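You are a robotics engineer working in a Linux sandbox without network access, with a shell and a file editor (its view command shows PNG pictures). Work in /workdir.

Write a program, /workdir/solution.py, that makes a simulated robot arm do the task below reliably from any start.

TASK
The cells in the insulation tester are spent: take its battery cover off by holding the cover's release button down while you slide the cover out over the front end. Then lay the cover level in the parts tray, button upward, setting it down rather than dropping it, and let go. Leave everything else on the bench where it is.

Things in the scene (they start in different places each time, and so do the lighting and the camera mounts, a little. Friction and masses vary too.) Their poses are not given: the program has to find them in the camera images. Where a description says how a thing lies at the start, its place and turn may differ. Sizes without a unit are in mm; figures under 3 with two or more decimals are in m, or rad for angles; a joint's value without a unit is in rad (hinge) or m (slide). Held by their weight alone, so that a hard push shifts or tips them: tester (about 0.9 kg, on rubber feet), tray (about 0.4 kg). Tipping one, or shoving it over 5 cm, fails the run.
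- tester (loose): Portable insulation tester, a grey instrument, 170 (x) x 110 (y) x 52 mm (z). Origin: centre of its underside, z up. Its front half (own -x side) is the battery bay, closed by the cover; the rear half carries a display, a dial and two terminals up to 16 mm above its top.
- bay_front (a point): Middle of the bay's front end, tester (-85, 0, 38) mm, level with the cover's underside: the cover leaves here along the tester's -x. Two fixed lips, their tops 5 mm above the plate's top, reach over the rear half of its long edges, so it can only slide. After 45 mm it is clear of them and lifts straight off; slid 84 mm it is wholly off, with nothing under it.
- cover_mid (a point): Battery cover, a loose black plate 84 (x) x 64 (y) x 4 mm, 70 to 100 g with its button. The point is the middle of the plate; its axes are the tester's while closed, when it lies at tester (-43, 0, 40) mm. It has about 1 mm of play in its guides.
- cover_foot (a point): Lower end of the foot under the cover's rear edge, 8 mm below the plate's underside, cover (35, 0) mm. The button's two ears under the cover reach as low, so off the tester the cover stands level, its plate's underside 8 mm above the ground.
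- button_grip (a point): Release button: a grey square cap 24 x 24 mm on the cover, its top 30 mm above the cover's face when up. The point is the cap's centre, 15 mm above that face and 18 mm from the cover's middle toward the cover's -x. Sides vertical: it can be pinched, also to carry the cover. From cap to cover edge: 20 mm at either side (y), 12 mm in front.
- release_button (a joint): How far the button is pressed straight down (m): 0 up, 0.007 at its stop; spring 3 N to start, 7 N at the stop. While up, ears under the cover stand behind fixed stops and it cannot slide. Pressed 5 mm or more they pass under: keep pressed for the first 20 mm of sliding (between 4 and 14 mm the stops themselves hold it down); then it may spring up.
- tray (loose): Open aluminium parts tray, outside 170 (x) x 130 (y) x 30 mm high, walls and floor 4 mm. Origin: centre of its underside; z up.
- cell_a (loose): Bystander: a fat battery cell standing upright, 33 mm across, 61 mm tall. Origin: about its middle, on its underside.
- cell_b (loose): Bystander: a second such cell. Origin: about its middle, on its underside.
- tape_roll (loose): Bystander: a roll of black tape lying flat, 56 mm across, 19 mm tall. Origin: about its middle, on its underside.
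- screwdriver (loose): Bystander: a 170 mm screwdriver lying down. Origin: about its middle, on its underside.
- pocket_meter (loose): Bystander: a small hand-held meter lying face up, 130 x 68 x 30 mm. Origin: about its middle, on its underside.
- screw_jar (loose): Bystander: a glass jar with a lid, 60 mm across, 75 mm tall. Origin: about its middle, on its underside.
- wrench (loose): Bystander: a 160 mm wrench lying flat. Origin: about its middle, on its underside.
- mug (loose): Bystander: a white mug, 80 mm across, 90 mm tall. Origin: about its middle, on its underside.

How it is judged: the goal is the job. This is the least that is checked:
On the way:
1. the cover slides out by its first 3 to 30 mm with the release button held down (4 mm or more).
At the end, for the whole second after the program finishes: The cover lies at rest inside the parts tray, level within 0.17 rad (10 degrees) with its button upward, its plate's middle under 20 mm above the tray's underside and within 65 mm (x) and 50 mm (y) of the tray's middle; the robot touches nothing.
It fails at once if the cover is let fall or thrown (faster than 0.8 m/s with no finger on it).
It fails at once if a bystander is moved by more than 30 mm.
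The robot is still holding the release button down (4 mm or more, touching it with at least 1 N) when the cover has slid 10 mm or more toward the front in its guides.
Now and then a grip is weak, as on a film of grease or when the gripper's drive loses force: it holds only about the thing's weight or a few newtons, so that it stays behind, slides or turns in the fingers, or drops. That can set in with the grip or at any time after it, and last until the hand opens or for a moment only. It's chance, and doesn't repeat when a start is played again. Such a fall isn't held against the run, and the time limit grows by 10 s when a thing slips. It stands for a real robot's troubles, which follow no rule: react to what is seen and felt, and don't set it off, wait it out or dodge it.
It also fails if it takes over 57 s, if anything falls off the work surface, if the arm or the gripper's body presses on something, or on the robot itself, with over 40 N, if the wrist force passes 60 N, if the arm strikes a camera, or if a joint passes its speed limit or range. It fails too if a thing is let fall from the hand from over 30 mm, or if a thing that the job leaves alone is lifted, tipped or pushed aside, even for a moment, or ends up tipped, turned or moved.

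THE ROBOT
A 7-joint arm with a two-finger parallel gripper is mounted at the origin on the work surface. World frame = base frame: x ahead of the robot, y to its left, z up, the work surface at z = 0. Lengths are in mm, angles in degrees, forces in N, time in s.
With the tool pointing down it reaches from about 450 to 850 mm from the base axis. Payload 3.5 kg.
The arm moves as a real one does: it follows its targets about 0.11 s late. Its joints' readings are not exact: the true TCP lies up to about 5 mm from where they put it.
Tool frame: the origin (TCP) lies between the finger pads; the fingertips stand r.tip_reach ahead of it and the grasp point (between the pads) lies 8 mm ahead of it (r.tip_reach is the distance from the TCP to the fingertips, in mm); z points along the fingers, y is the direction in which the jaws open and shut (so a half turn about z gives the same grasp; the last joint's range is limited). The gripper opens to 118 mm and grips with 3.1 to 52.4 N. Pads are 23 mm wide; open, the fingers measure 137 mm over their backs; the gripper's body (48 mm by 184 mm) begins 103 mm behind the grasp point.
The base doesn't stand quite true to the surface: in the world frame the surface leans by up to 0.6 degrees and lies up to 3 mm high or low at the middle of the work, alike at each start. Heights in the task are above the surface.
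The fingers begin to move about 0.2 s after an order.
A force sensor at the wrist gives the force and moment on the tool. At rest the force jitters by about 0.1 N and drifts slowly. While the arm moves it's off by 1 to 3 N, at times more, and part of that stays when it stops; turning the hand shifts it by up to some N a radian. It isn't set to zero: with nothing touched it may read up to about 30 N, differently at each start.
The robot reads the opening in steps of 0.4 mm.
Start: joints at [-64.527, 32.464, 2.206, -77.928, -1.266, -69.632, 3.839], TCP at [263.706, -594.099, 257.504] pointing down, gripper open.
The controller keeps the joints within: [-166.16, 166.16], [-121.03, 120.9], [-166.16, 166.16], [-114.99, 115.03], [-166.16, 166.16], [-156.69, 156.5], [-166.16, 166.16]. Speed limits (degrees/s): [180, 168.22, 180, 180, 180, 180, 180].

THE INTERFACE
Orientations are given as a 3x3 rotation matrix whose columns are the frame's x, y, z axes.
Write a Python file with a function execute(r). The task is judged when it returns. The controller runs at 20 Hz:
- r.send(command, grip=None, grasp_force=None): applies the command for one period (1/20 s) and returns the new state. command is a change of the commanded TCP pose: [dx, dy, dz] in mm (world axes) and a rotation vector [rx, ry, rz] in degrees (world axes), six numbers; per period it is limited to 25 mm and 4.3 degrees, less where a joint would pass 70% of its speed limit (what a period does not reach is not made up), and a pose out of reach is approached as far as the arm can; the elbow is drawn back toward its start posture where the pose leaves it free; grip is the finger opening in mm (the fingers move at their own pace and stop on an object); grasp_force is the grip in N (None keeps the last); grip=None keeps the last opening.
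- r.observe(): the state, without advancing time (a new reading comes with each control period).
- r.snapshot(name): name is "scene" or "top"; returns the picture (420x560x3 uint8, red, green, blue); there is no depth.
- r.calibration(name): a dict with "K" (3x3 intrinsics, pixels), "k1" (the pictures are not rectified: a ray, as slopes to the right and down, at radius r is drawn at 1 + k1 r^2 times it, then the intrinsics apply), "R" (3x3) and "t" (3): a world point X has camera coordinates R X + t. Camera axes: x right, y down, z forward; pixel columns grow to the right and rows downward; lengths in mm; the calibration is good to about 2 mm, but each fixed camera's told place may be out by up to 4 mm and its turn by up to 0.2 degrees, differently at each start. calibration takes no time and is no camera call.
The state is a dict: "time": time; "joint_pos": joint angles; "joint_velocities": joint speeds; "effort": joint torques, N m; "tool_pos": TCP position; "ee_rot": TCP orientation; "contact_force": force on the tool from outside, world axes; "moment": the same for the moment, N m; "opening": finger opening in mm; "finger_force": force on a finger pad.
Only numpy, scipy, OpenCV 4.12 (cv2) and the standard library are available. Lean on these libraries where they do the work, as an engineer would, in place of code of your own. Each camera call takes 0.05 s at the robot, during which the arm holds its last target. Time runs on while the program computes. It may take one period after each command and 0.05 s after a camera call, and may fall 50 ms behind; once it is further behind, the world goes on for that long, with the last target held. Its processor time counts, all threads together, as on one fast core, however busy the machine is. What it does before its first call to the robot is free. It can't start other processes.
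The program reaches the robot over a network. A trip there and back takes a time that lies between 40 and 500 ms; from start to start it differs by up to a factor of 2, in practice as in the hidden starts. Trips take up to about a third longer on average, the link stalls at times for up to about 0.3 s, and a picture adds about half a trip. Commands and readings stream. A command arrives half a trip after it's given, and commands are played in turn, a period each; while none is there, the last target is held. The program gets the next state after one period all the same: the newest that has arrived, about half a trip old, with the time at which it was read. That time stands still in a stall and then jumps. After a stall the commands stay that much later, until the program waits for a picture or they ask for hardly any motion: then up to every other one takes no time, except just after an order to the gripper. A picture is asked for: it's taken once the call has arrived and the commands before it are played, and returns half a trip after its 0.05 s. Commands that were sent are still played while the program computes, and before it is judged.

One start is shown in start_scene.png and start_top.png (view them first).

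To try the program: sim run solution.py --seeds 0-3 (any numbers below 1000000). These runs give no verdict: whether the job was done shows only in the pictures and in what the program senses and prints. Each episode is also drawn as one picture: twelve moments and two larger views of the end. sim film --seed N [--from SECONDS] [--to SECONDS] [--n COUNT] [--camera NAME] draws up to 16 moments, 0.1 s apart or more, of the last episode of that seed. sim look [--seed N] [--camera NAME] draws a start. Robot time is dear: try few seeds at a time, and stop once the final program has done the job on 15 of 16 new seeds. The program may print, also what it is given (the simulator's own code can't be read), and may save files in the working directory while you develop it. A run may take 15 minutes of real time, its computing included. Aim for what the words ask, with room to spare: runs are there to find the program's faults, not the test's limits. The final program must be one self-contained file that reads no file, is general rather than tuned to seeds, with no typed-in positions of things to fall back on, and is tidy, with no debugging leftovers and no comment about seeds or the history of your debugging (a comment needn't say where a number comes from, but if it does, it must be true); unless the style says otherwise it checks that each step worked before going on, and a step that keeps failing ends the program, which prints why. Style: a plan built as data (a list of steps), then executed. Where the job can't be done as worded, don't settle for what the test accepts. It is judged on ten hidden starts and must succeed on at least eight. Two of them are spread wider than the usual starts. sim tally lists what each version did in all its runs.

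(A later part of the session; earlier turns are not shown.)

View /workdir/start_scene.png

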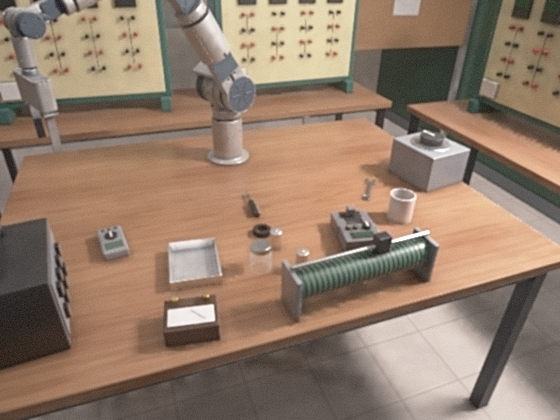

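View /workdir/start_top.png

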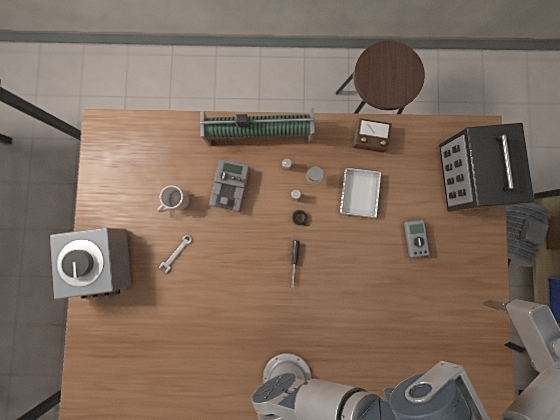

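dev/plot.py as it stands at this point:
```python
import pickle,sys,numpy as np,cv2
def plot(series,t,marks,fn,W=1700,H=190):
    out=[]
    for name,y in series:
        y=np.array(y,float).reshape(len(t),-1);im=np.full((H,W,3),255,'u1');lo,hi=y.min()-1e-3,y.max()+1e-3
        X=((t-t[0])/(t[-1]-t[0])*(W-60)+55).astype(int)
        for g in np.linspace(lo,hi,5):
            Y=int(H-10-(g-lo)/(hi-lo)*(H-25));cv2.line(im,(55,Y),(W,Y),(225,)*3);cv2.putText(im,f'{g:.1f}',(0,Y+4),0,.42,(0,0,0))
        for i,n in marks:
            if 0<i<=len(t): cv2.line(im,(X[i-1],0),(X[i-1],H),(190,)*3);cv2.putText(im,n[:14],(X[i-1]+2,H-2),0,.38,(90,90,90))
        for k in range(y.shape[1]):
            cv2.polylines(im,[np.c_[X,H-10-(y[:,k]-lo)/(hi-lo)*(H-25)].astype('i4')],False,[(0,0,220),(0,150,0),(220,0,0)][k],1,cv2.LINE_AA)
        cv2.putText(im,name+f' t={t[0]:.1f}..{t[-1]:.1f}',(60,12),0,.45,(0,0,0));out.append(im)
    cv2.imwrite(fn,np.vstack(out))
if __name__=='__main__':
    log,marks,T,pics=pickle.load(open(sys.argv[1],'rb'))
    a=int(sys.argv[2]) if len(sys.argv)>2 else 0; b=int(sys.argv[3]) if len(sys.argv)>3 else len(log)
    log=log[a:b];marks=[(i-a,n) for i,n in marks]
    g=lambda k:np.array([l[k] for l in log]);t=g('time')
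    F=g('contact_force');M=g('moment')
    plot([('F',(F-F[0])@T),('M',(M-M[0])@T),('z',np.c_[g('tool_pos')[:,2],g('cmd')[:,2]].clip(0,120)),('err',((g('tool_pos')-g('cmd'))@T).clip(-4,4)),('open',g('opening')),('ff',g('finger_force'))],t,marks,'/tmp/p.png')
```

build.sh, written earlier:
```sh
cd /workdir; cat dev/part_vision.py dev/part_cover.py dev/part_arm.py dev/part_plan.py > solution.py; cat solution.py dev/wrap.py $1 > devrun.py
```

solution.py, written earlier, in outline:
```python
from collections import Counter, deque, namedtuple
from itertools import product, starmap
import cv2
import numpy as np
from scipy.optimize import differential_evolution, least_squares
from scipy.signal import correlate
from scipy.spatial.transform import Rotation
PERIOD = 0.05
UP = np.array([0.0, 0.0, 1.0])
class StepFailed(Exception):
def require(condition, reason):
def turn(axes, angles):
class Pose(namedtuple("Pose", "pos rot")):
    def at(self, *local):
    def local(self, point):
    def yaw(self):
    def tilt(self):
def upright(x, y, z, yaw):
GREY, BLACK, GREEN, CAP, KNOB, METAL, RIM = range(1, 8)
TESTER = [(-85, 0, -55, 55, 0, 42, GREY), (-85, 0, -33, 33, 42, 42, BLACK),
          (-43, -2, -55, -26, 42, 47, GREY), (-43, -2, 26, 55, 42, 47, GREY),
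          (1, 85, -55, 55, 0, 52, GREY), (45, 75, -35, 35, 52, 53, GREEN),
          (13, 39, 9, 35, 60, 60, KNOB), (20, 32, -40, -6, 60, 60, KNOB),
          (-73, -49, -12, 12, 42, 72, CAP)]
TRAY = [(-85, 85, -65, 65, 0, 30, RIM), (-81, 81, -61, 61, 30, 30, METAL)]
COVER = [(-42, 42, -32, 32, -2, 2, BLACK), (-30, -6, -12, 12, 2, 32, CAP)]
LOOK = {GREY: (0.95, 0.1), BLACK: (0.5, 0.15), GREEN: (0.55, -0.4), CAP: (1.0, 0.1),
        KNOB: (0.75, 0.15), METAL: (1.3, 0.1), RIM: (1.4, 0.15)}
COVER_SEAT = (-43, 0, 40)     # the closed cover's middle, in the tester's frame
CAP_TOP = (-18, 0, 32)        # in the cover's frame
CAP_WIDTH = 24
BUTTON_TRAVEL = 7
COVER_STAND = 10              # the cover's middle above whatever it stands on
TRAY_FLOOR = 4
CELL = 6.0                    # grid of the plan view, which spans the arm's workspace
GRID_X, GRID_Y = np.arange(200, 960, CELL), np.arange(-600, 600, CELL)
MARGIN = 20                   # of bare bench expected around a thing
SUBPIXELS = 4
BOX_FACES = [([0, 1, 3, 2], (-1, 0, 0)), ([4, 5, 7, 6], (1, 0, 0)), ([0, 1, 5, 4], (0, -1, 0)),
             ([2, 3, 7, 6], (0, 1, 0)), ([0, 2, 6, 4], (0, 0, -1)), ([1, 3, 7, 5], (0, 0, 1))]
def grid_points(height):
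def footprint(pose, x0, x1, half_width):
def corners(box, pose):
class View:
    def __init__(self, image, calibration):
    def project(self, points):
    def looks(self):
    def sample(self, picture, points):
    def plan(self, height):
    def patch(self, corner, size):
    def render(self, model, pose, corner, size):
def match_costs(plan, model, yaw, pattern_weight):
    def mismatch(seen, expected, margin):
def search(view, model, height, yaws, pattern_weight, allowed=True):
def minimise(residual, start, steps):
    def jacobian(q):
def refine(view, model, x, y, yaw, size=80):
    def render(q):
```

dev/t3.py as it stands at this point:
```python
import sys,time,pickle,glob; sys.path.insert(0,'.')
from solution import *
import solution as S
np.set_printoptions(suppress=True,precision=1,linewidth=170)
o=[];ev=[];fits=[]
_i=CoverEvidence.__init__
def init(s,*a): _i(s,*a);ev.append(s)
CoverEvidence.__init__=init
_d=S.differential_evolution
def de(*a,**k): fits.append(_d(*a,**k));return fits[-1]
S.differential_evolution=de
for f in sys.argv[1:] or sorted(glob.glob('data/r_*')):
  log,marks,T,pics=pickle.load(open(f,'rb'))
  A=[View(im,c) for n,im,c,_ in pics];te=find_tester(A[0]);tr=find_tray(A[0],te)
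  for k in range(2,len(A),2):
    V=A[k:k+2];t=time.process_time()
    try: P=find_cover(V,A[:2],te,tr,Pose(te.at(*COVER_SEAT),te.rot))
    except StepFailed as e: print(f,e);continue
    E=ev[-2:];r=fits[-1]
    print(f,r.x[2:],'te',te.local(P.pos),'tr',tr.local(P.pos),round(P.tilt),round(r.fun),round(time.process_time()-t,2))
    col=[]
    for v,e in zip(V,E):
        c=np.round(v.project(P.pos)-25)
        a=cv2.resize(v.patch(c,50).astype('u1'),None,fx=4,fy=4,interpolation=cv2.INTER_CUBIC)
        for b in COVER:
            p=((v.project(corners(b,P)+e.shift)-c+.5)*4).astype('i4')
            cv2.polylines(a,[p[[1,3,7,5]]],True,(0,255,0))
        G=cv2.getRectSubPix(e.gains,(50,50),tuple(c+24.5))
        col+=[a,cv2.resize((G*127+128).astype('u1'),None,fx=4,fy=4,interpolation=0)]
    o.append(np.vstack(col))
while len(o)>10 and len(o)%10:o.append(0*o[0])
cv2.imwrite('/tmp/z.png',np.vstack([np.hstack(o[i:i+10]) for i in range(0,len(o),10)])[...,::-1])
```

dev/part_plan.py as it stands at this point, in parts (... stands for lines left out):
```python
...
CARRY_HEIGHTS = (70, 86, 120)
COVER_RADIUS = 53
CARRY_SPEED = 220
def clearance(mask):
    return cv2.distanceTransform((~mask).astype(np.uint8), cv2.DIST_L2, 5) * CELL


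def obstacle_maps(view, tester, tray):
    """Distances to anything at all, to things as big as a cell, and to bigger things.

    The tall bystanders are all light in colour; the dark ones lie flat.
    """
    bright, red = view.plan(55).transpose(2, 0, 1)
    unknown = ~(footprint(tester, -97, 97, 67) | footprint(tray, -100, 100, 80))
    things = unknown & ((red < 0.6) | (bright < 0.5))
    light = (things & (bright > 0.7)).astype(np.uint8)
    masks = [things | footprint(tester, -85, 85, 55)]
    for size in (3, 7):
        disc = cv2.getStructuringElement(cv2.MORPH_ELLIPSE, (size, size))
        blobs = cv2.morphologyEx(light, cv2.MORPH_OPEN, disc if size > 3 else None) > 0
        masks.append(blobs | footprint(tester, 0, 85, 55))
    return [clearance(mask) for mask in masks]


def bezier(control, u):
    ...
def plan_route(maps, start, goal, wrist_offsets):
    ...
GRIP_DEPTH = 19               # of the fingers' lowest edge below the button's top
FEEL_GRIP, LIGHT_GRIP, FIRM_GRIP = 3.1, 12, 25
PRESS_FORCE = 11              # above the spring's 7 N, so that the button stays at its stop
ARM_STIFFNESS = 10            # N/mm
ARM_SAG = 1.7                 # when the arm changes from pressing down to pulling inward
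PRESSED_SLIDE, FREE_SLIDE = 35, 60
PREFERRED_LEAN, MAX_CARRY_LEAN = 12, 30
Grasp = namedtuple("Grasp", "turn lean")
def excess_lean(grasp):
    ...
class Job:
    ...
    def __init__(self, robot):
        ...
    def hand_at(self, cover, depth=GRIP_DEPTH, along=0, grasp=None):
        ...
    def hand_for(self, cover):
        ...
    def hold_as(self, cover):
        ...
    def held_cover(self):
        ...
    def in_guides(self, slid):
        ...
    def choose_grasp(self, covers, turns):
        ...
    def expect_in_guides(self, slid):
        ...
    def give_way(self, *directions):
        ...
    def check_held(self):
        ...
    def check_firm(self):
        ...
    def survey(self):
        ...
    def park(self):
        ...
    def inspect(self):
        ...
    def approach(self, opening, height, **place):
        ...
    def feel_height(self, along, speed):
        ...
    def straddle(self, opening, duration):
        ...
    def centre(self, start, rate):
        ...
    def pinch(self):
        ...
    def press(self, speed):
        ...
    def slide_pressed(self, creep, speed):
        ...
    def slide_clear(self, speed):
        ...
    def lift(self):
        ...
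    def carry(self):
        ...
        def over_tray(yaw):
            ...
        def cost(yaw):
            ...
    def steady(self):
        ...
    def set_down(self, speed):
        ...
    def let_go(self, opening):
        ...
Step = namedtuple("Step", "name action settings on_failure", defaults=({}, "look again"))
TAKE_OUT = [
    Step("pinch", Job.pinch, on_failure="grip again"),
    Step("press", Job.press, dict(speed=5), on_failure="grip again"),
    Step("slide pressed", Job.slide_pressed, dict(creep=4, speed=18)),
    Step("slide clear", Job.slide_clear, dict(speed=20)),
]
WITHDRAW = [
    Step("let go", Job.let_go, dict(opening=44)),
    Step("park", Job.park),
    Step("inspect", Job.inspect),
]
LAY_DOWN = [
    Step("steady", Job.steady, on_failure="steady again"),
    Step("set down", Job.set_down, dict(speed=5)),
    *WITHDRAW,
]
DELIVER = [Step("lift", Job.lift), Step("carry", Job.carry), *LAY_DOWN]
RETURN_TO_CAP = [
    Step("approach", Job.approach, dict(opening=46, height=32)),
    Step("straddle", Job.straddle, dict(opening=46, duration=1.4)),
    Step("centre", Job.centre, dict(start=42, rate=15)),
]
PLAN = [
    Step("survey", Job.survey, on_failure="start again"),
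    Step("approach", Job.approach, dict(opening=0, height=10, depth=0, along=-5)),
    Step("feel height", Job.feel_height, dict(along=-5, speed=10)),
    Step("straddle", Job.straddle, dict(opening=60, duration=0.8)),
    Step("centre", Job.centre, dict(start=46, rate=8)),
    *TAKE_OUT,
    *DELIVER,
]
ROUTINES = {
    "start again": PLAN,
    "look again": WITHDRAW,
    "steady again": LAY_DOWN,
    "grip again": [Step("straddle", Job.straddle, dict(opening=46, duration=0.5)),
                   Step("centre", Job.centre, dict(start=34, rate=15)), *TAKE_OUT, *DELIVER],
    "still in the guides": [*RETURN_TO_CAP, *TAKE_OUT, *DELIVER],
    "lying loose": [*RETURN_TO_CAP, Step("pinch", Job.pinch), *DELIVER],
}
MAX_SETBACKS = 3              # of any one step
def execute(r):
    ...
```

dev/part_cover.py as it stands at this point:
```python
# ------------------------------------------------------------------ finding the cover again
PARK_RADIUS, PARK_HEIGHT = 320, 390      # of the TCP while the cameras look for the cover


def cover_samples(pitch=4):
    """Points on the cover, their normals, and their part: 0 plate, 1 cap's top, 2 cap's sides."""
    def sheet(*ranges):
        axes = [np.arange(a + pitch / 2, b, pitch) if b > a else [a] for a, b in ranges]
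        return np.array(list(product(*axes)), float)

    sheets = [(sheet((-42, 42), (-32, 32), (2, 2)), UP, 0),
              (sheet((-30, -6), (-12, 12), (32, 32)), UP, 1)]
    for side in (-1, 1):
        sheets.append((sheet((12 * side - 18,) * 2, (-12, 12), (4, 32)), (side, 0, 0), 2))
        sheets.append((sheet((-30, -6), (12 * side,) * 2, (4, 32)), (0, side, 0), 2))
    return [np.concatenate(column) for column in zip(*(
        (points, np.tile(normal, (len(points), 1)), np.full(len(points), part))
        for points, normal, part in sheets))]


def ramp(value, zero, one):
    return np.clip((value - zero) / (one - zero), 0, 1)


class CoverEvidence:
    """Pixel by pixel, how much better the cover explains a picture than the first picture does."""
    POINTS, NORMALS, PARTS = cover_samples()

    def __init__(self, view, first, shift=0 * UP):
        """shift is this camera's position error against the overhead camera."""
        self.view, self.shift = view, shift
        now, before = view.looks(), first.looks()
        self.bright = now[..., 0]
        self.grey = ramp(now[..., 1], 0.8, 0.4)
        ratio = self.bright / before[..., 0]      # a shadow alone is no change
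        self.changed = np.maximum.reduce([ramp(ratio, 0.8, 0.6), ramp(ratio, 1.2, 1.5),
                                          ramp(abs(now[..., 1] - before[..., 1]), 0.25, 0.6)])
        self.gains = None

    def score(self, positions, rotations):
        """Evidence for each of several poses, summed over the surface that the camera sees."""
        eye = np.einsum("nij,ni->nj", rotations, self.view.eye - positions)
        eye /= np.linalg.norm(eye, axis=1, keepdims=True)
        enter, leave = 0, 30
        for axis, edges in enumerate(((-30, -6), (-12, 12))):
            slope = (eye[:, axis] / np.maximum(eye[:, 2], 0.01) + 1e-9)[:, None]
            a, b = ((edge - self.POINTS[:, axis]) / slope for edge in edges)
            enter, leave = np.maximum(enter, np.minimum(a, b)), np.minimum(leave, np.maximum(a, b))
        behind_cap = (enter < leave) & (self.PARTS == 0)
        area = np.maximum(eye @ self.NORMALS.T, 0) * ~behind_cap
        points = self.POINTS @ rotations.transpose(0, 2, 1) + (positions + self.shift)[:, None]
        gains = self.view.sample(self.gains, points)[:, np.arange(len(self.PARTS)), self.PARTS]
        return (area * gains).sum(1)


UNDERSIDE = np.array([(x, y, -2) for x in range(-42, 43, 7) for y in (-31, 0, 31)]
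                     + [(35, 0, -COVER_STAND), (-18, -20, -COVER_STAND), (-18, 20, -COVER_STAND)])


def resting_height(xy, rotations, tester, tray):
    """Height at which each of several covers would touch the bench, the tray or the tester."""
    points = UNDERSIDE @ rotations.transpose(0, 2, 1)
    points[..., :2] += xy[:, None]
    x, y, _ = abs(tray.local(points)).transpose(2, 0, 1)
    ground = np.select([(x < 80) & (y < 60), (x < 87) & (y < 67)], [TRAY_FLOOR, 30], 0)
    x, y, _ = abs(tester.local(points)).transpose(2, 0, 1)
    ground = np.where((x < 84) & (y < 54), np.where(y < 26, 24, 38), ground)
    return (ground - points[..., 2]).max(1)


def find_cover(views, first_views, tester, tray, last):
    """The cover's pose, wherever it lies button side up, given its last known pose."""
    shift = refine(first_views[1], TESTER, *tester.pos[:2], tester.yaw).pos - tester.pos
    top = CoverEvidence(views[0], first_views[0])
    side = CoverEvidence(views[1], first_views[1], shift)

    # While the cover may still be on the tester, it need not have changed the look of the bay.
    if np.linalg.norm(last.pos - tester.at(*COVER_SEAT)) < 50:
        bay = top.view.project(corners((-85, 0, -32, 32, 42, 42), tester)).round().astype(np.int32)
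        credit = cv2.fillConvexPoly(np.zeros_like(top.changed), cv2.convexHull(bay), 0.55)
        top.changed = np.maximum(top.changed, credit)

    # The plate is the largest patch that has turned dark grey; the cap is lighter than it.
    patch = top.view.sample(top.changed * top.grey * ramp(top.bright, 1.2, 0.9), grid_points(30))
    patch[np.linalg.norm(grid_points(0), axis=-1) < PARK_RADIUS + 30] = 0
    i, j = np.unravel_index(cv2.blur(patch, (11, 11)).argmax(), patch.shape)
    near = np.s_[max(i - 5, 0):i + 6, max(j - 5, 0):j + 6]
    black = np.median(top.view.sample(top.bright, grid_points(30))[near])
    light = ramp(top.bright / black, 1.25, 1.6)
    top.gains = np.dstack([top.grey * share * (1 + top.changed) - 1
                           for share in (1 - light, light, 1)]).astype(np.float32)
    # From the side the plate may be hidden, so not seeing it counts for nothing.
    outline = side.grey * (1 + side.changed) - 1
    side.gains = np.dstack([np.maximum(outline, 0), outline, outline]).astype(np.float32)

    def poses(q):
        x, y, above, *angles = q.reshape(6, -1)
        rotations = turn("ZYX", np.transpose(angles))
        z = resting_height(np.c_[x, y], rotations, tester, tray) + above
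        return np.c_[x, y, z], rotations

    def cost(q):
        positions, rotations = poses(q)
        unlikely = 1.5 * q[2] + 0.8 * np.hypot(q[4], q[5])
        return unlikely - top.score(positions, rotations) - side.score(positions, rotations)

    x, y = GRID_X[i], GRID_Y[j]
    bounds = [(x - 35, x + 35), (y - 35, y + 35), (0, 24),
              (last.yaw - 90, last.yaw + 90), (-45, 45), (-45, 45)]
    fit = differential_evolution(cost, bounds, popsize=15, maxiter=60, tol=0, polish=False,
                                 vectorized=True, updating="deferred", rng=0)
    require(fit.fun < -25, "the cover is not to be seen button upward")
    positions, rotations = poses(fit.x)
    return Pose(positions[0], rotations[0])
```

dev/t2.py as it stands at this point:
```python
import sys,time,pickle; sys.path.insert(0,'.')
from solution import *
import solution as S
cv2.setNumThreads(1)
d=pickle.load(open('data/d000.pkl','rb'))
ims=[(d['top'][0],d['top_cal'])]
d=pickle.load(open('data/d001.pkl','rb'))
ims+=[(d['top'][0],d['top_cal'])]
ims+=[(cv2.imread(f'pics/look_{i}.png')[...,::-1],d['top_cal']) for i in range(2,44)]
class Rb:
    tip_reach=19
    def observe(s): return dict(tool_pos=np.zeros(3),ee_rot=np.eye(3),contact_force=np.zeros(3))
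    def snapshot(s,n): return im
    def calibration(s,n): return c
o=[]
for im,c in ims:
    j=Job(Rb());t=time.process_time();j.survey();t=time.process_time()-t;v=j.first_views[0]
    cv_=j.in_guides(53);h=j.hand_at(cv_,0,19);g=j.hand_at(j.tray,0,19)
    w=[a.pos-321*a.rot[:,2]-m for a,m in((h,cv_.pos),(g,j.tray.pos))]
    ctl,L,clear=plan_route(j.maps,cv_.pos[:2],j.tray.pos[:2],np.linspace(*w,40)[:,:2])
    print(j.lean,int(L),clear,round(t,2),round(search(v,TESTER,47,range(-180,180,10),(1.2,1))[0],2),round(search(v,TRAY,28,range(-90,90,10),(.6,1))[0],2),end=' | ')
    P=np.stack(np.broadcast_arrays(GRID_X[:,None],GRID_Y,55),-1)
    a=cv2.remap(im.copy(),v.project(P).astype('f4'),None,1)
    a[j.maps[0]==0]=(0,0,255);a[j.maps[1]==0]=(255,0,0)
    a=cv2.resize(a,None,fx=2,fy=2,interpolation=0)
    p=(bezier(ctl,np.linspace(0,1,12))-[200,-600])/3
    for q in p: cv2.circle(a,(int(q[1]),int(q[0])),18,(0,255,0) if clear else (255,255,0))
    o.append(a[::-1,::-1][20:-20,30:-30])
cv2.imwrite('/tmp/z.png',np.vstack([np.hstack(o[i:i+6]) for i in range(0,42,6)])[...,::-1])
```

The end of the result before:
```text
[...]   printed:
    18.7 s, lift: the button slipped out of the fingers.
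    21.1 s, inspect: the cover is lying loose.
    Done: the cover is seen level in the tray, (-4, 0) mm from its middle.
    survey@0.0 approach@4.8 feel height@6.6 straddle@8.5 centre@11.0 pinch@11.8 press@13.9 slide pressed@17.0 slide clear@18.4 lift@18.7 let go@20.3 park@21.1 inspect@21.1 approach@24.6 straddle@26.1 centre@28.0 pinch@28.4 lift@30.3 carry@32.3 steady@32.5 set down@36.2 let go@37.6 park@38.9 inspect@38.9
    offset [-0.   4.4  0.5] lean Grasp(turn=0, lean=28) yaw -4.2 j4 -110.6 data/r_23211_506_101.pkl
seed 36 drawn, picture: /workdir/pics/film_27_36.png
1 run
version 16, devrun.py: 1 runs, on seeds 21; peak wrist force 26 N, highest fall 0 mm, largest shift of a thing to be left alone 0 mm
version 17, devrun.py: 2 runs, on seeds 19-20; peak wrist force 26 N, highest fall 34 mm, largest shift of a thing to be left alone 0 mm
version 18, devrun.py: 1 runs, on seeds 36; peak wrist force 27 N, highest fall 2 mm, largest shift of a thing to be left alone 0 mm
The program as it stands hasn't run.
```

```bash
cd /workdir; OMP_NUM_THREADS=1 python3 dev/t3.py data/r_23118* data/r_23082* data/r_23211*; sim film --seed 19 --from 20 --to 32 --n 16
```

View /tmp/z.png

View /workdir/pics/film_26_19.png

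```text
data/r_23118_594_-177.pkl [  0.  -13.2   0.   -0. ] te [-40.7  -3.3  40. ] tr [   8.8 -293.8   40. ] 0 -164 2.4
data/r_23118_594_-177.pkl [  0.5 -14.7  25.6 -28.7] te [-136.5  194.    37.6] tr [ -6.2 -75.   37.6] 38 -98 2.58
data/r_23118_594_-177.pkl [  0.  -12.3  25.9 -30. ] te [-136.5  191.6   37.8] tr [ -7.1 -77.2  37.8] 39 -99 2.2
data/r_23118_594_-177.pkl [  0.1  -3.8  16.  -35.2] te [-133.4  189.8   34.4] tr [ -4.9 -80.1  34.4] 38 -99 1.5
data/r_23082_502_-299.pkl [ 0.  11.7  0.1  0.2] te [ 14.5 221.1  10.1] tr [-162.  -114.5   10.1] 0 -326 2.35
data/r_23082_502_-299.pkl [ 0.  23.3  1.4  2.9] te [124.3 384.4  14.9] tr [-0.5 -1.9 14.9] 3 -454 2.23
data/r_23211_506_101.pkl [ 0.4 -4.5 -1.  -0.3] te [-126.3   -0.6   10.8] tr [-86.6 419.2  10.8] 1 -313 2.36
data/r_23211_506_101.pkl [ 0.  16.6  0.3  0.1] te [ 103.8 -360.4   14.2] tr [-3.7  0.2 14.2] 0 -451 1.53
picture: /workdir/pics/part_1_19.png
```

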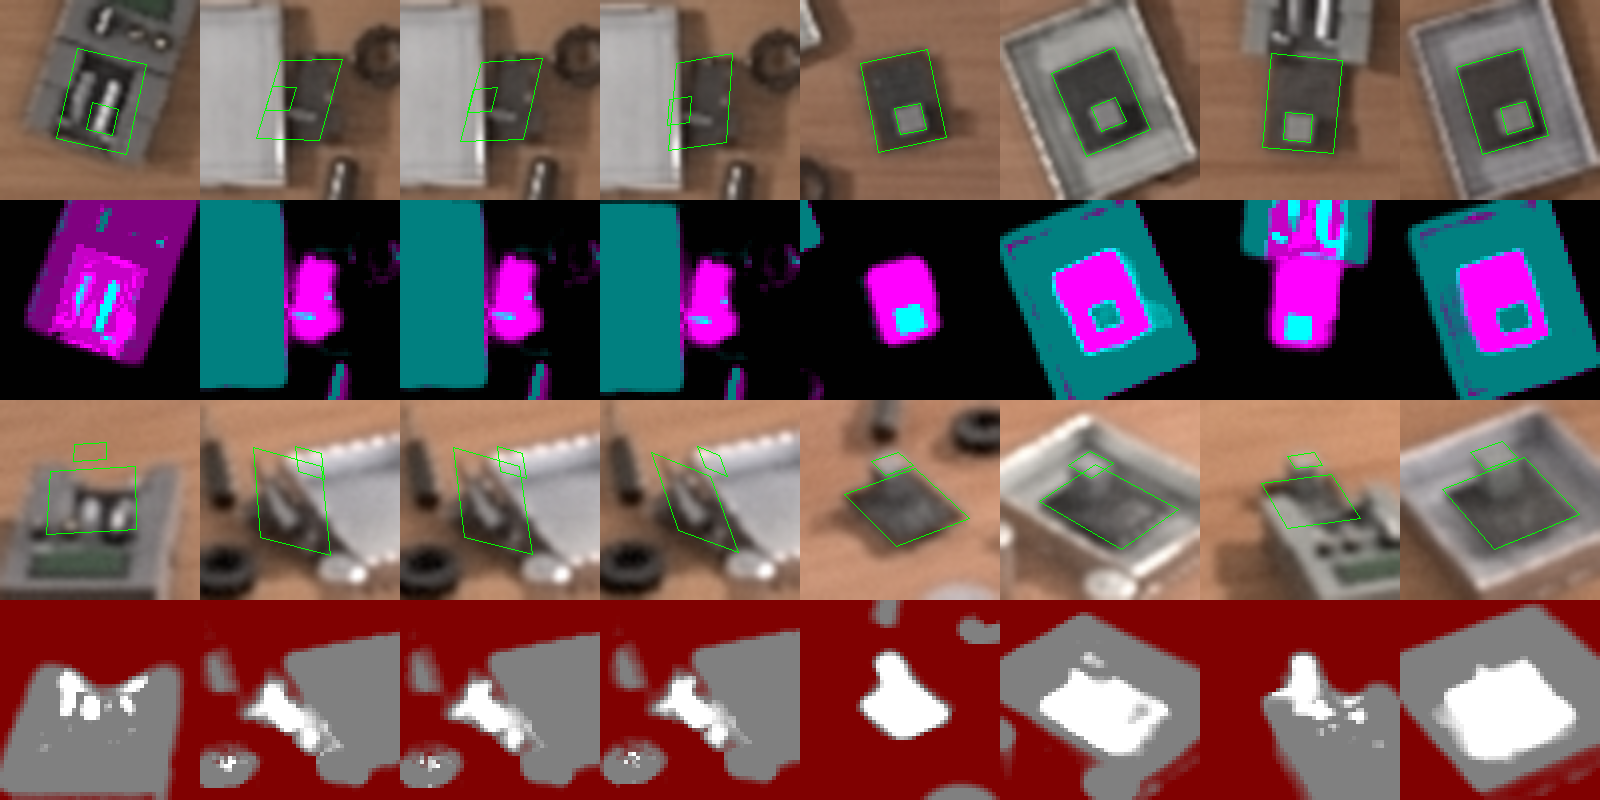

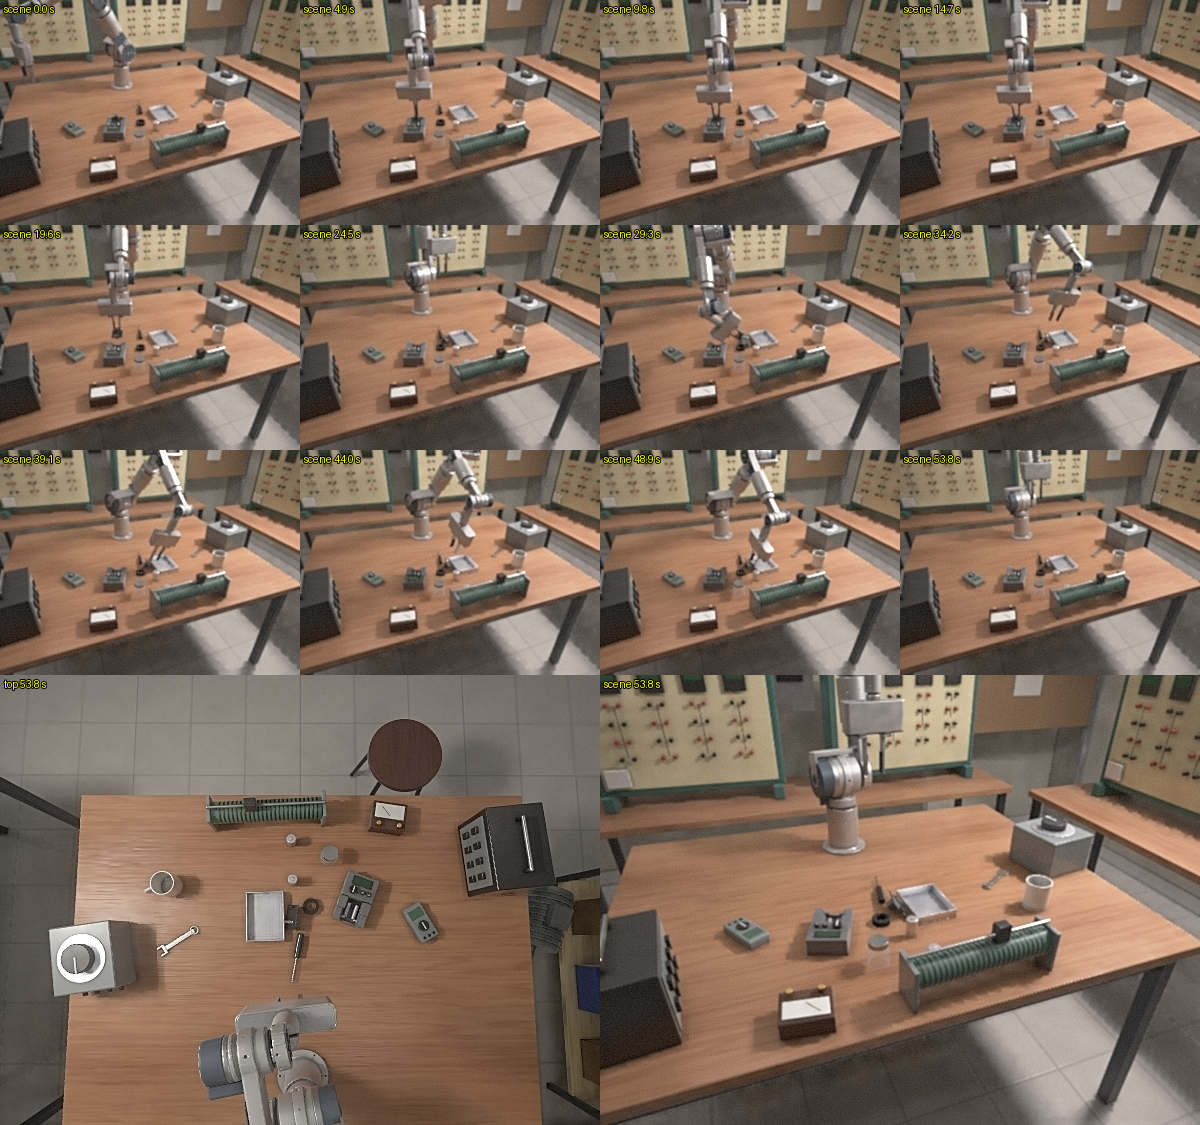

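```bash
cd /workdir; sed 's/Pose(te.at(\*COVER_SEAT),te.rot)/tr/' dev/t3.py > dev/t3b.py; OMP_NUM_THREADS=1 python3 dev/t3b.py data/r_23118*; python3 - <<'E'
import sys,pickle; sys.path.insert(0,'/workdir')
from solution import *
log,marks,T,pics=pickle.load(open('/workdir/data/r_23118_594_-177.pkl','rb'))
print(marks)
o=[]
for k in (2,4):
  for n,im,c,_ in pics[k:k+2]:
    v=View(im,c);o.append(cv2.resize(cv2.getRectSubPix(im,(56,56),tuple(v.project(np.array([530,45,25.])))),None,fx=8,fy=8,interpolation=cv2.INTER_CUBIC))
z=cv2.imread('/tmp/z.png');z=np.hstack([z[i*200:i*200+200,:200] for i in range(4)]);z=cv2.resize(z,(1792,448))
cv2.imwrite('/tmp/z.png',np.vstack([np.hstack(o)[...,::-1],z]))
E
python3 dev/plot.py data/r_23118_594_-177.pkl 480 600
```

View /tmp/z.png

View /tmp/p.png

```text
data/r_23118_594_-177.pkl [ 0.  -1.2  0.  45. ] te [-133.9  166.8   23.3] tr [ -13.9 -101.2   23.3] 45 -89 1.62
data/r_23118_594_-177.pkl [  0.  -12.2  24.9 -31.6] te [-137.3  192.    38. ] tr [ -7.7 -76.6  38. ] 39 -100 2.09
data/r_23118_594_-177.pkl [  0.  -12.3  25.8 -29.2] te [-136.2  191.7   37.5] tr [ -6.8 -77.2  37.5] 38 -99 1.9
data/r_23118_594_-177.pkl [  0.1 -11.9  25.5 -30.1] te [-136.5  191.8   37.8] tr [ -7.  -77.   37.8] 39 -99 2.23
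[(0, 'survey'), (0, 'approach'), (61, 'feel height'), (95, 'straddle'), (125, 'centre'), (193, 'pinch'), (199, 'press'), (243, 'slide pressed'), (304, 'slide clear'), (330, 'lift'), (369, 'carry'), (396, 'steady'), (401, 'set down'), (405, 'let go'), (434, 'park'), (455, 'inspect'), (455, 'approach'), (505, 'straddle'), (534, 'centre'), (559, 'pinch'), (568, 'let go'), (596, 'park'), (616, 'inspect'), (616, 'approach'), (662, 'straddle'), (691, 'centre'), (728, 'let go'), (756, 'park'), (777, 'inspect'), (777, 'approach'), (839, 'straddle'), (868, 'centre'), (905, 'let go'), (933, 'park'), (968, 'inspect')]
```

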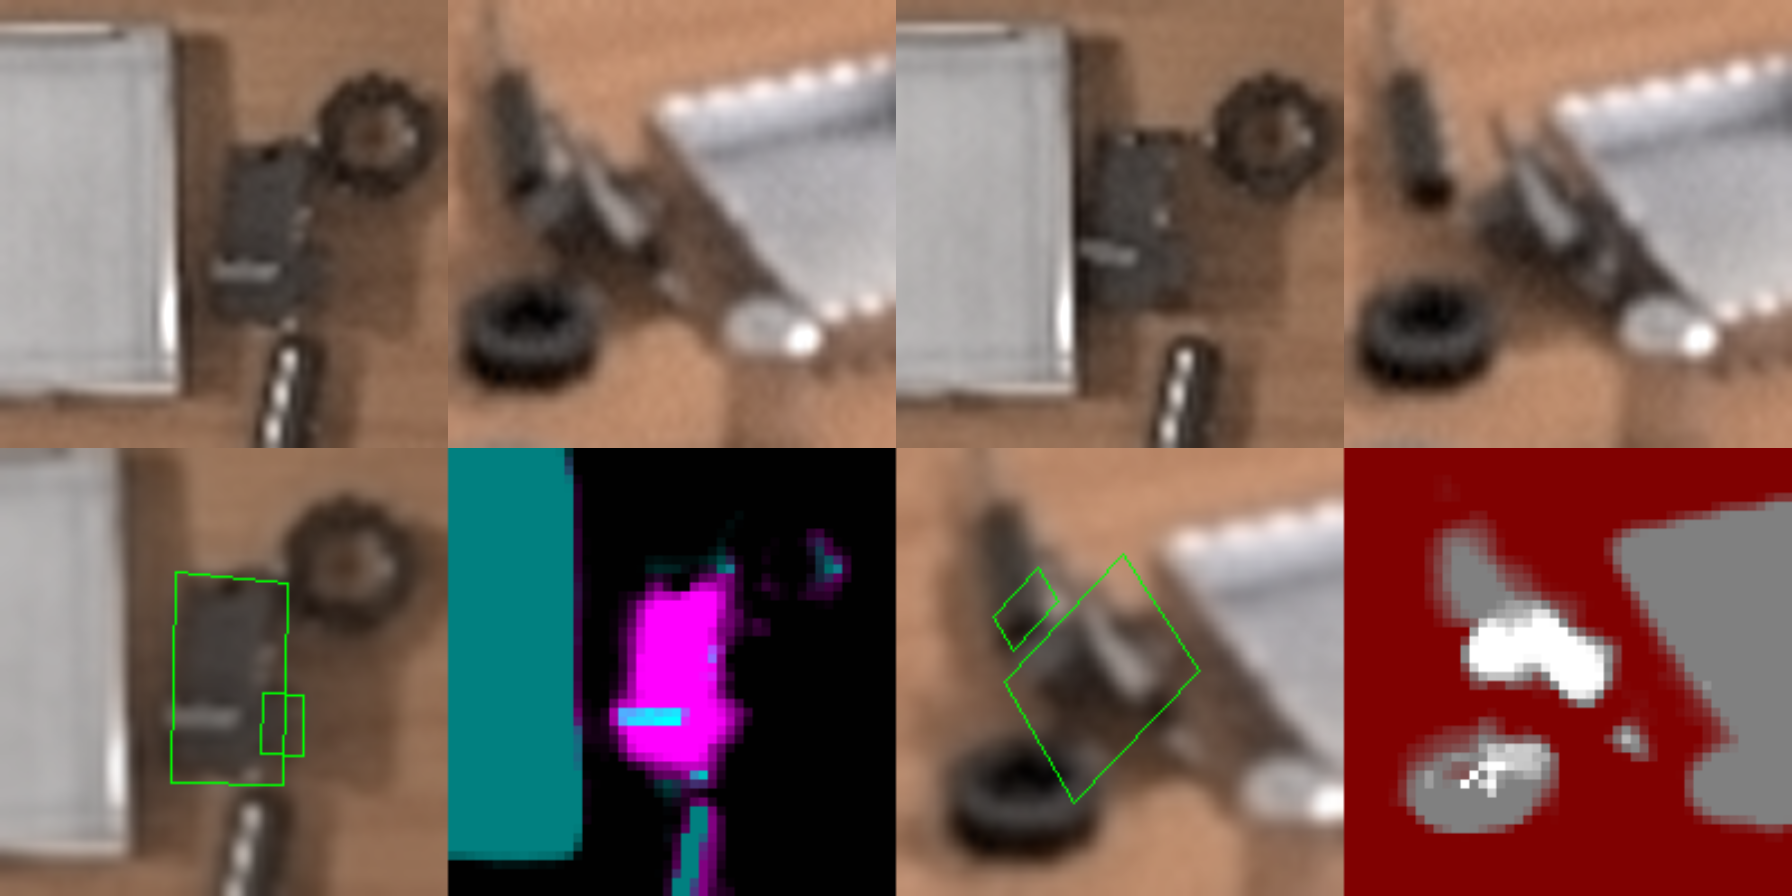

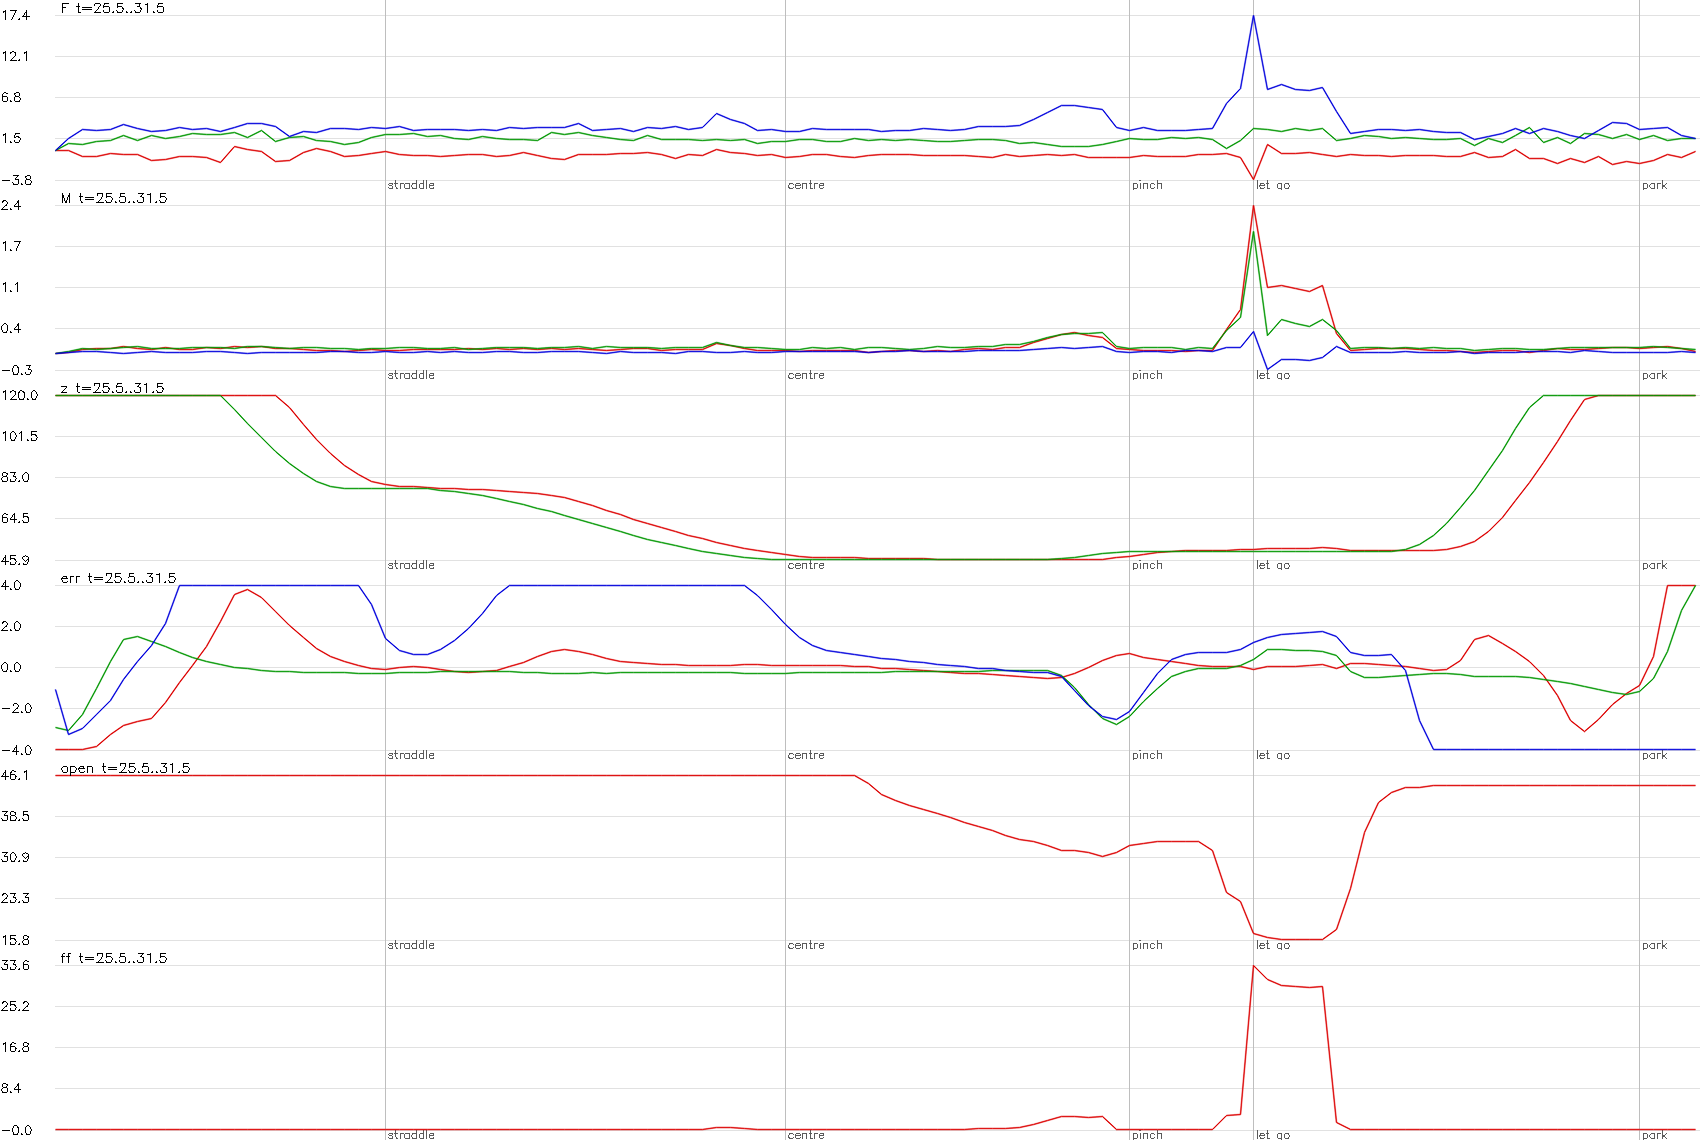

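```bash
cd /workdir; python3 - <<'E'
def rep(a,b):
    global s
    assert a in s,a
    s=s.replace(a,b)
p='dev/part_plan.py';s=open(p).read()
rep("    masks = [things | footprint(tester, -85, 85, 55)]\n","""    long_walls = footprint(tray, -85, 85, 68) & ~footprint(tray, -85, 85, 61)
    masks = [things | long_walls | footprint(tester, -85, 85, 55)]
""")
rep("""    The tall bystanders are all light in colour; the dark ones lie flat.
""","""    The tall bystanders are all light in colour; the dark ones lie flat.  The tray's long
    walls count as things, because a cover that falls along one of them can roll over.
""")
open(p,'w').write(s)
p='dev/part_cover.py';s=open(p).read()
rep("    if np.linalg.norm(last.pos - tester.at(*COVER_SEAT)) < 50:\n","    on_tester = np.linalg.norm(last.pos - tester.at(*COVER_SEAT)) < 50\n    if on_tester:\n")
rep("""require(fit.fun < -25, "the cover is not to be seen button upward")""","""require(-fit.fun > (25 if on_tester else 120), "the cover is not to be seen button upward")""")
open(p,'w').write(s)
s=open('dev/t2.py').read()
rep("def snapshot(s,n): return im","def snapshot(s,n): return im")
rep("ctl,L,clear=plan_route(j.maps,cv_.pos[:2],j.tray.pos[:2],np.linspace(*w,40)[:,:2])","ctl,L,H=plan_route(j.maps,cv_.pos[:2],j.tray.pos[:2],np.array(w)[:,:2]);clear=H==70")
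a=s.index("    print(j.lean");b=s.index("    P=np.stack");s=s[:a]+"    print(int(L),H,int(np.linalg.norm(bezier(ctl,np.linspace(0,1,41))+np.linspace(*w,41)[:,:2],axis=1).min()),end=' | ')\n"+s[b:]
s=s.replace("in_guides(53)","in_guides(60)").replace("hand_at(cv_,0,19)","hand_at(cv_)").replace("hand_at(j.tray,0,19)","hand_at(j.tray)")
open('dev/t2.py','w').write(s)
E
sh dev/build.sh; OMP_NUM_THREADS=1 python3 dev/t2.py; echo;  OMP_NUM_THREADS=1; cp /tmp/z.png /tmp/routes.png; python3 dev/t3b.py data/r_19* data/r_20251* data/r_20475* data/r_21398* data/r_23* | cut -c6-140
```

View /tmp/routes.png

```text
501 70 516 | 407 70 516 | 385 70 518 | 373 70 518 | 628 70 525 | 510 70 523 | 538 70 522 | 627 70 521 | 261 70 618 | 608 70 530 | 547 120 515 | 422 70 521 | 382 70 545 | 581 70 515 | 457 70 525 | 415 70 534 | 367 70 552 | 526 70 577 | 293 70 520 | 451 70 521 | 225 120 619 | 379 70 519 | 631 86 531 | 447 70 519 | 580 70 524 | 515 70 533 | 279 70 559 | 385 70 516 | 635 70 519 | 497 70 536 | 506 70 516 | 445 70 518 | 637 70 515 | 386 70 519 | 512 120 514 | 415 70 520 | 376 70 517 | 388 70 525 | 432 70 528 | 576 70 566 | 335 70 514 | 449 70 518 | 485 70 527 | 374 70 515 | 
r_19360_528_-125.pkl [ 0.  -4.7  1.8  1.7] te [150.1 423.9  15.1] tr [ 2.2 -2.3 15.1] 2 -384 2.83
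r_19367_528_143.pkl [ 0.  10.   0.4  0.6] te [ 194.1 -187.2   14.2] tr [-4.8 -4.1 14.2] 1 -445 1.99
r_19686_686_156.pkl [  0.  -22.3 -33.3  -0.1] te [-109.5   -1.9   24.8] tr [-181.5  269.4   24.8] 33 -161 1.75
r_19713_538_-118.pkl [  0.    4.5 -10.    0.2] te [-101.3   -0.9   36.4] tr [ -86.  -306.9   36.4] 10 -270 2.16
r_19752_666_-239.pkl [ 0.  -2.3  0.8  3. ] te [-160.7    2.    10.8] tr [  97.  -541.2   10.8] 3 -376 2.24
r_19753_599_169.pkl [  0.1 -20.   -3.   -0.1] te [-126.5  -29.9   11. ] tr [-191.2  287.1   11. ] 3 -266 1.79
r_20251_686_156.pkl [  0.  -23.1 -33.8  -0. ] te [-106.4   -1.2   25. ] tr [-178.5  270.2   25. ] 34 -156 2.26
r_20251_686_156.pkl [  0.  -19.2  -0.    0. ] te [  63.2 -279.3   14. ] tr [-0.4 -2.6 14. ] 0 -457 2.87
r_20475_576_-213.pkl [  0.    7.4 -24.7   1.5] te [-117.   402.7   20.2] tr [-110.4  -21.4   20.2] 25 -233 2.5
r_20475_576_-213.pkl [ 0.  15.6  1.7  2.7] te [-26.4 467.8  15. ] tr [-0.1 -5.  15. ] 3 -457 1.86
r_21398_621_-228.pkl [  0.1 -18.9  -0.7  -0.1] te [-126.1   -1.2   10.3] tr [-189.2 -422.3   10.3] 1 -335 2.3
r_21398_621_-228.pkl [ 0.   1.3  1.3 -0.4] te [-116.4  457.    14.8] tr [ 0.5 -5.1 14.8] 1 -379 2.99
r_23082_502_-299.pkl [ 0.  11.4  0.7  0.7] te [ 14.4 221.1  10.4] tr [-162.  -114.5   10.4] 1 -326 2.8
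r_23082_502_-299.pkl [ 0.  23.2  1.3  3.1] te [124.3 384.5  14.8] tr [-0.5 -1.9 14.8] 3 -454 2.95
r_23118_594_-177.pkl the cover is not to be seen button upward
r_23118_594_-177.pkl the cover is not to be seen button upward
r_23118_594_-177.pkl the cover is not to be seen button upward
r_23118_594_-177.pkl the cover is not to be seen button upward
r_23211_506_101.pkl [  0.   -9.5 -11.8   0.9] te [-122.6   -2.1   17.4] tr [-83.7 416.5  17.4] 12 -297 2.85
r_23211_506_101.pkl [ 0.  16.9  0.3  0.5] te [ 103.8 -360.5   14.2] tr [-3.8  0.1 14.2] 1 -451 2.58
```

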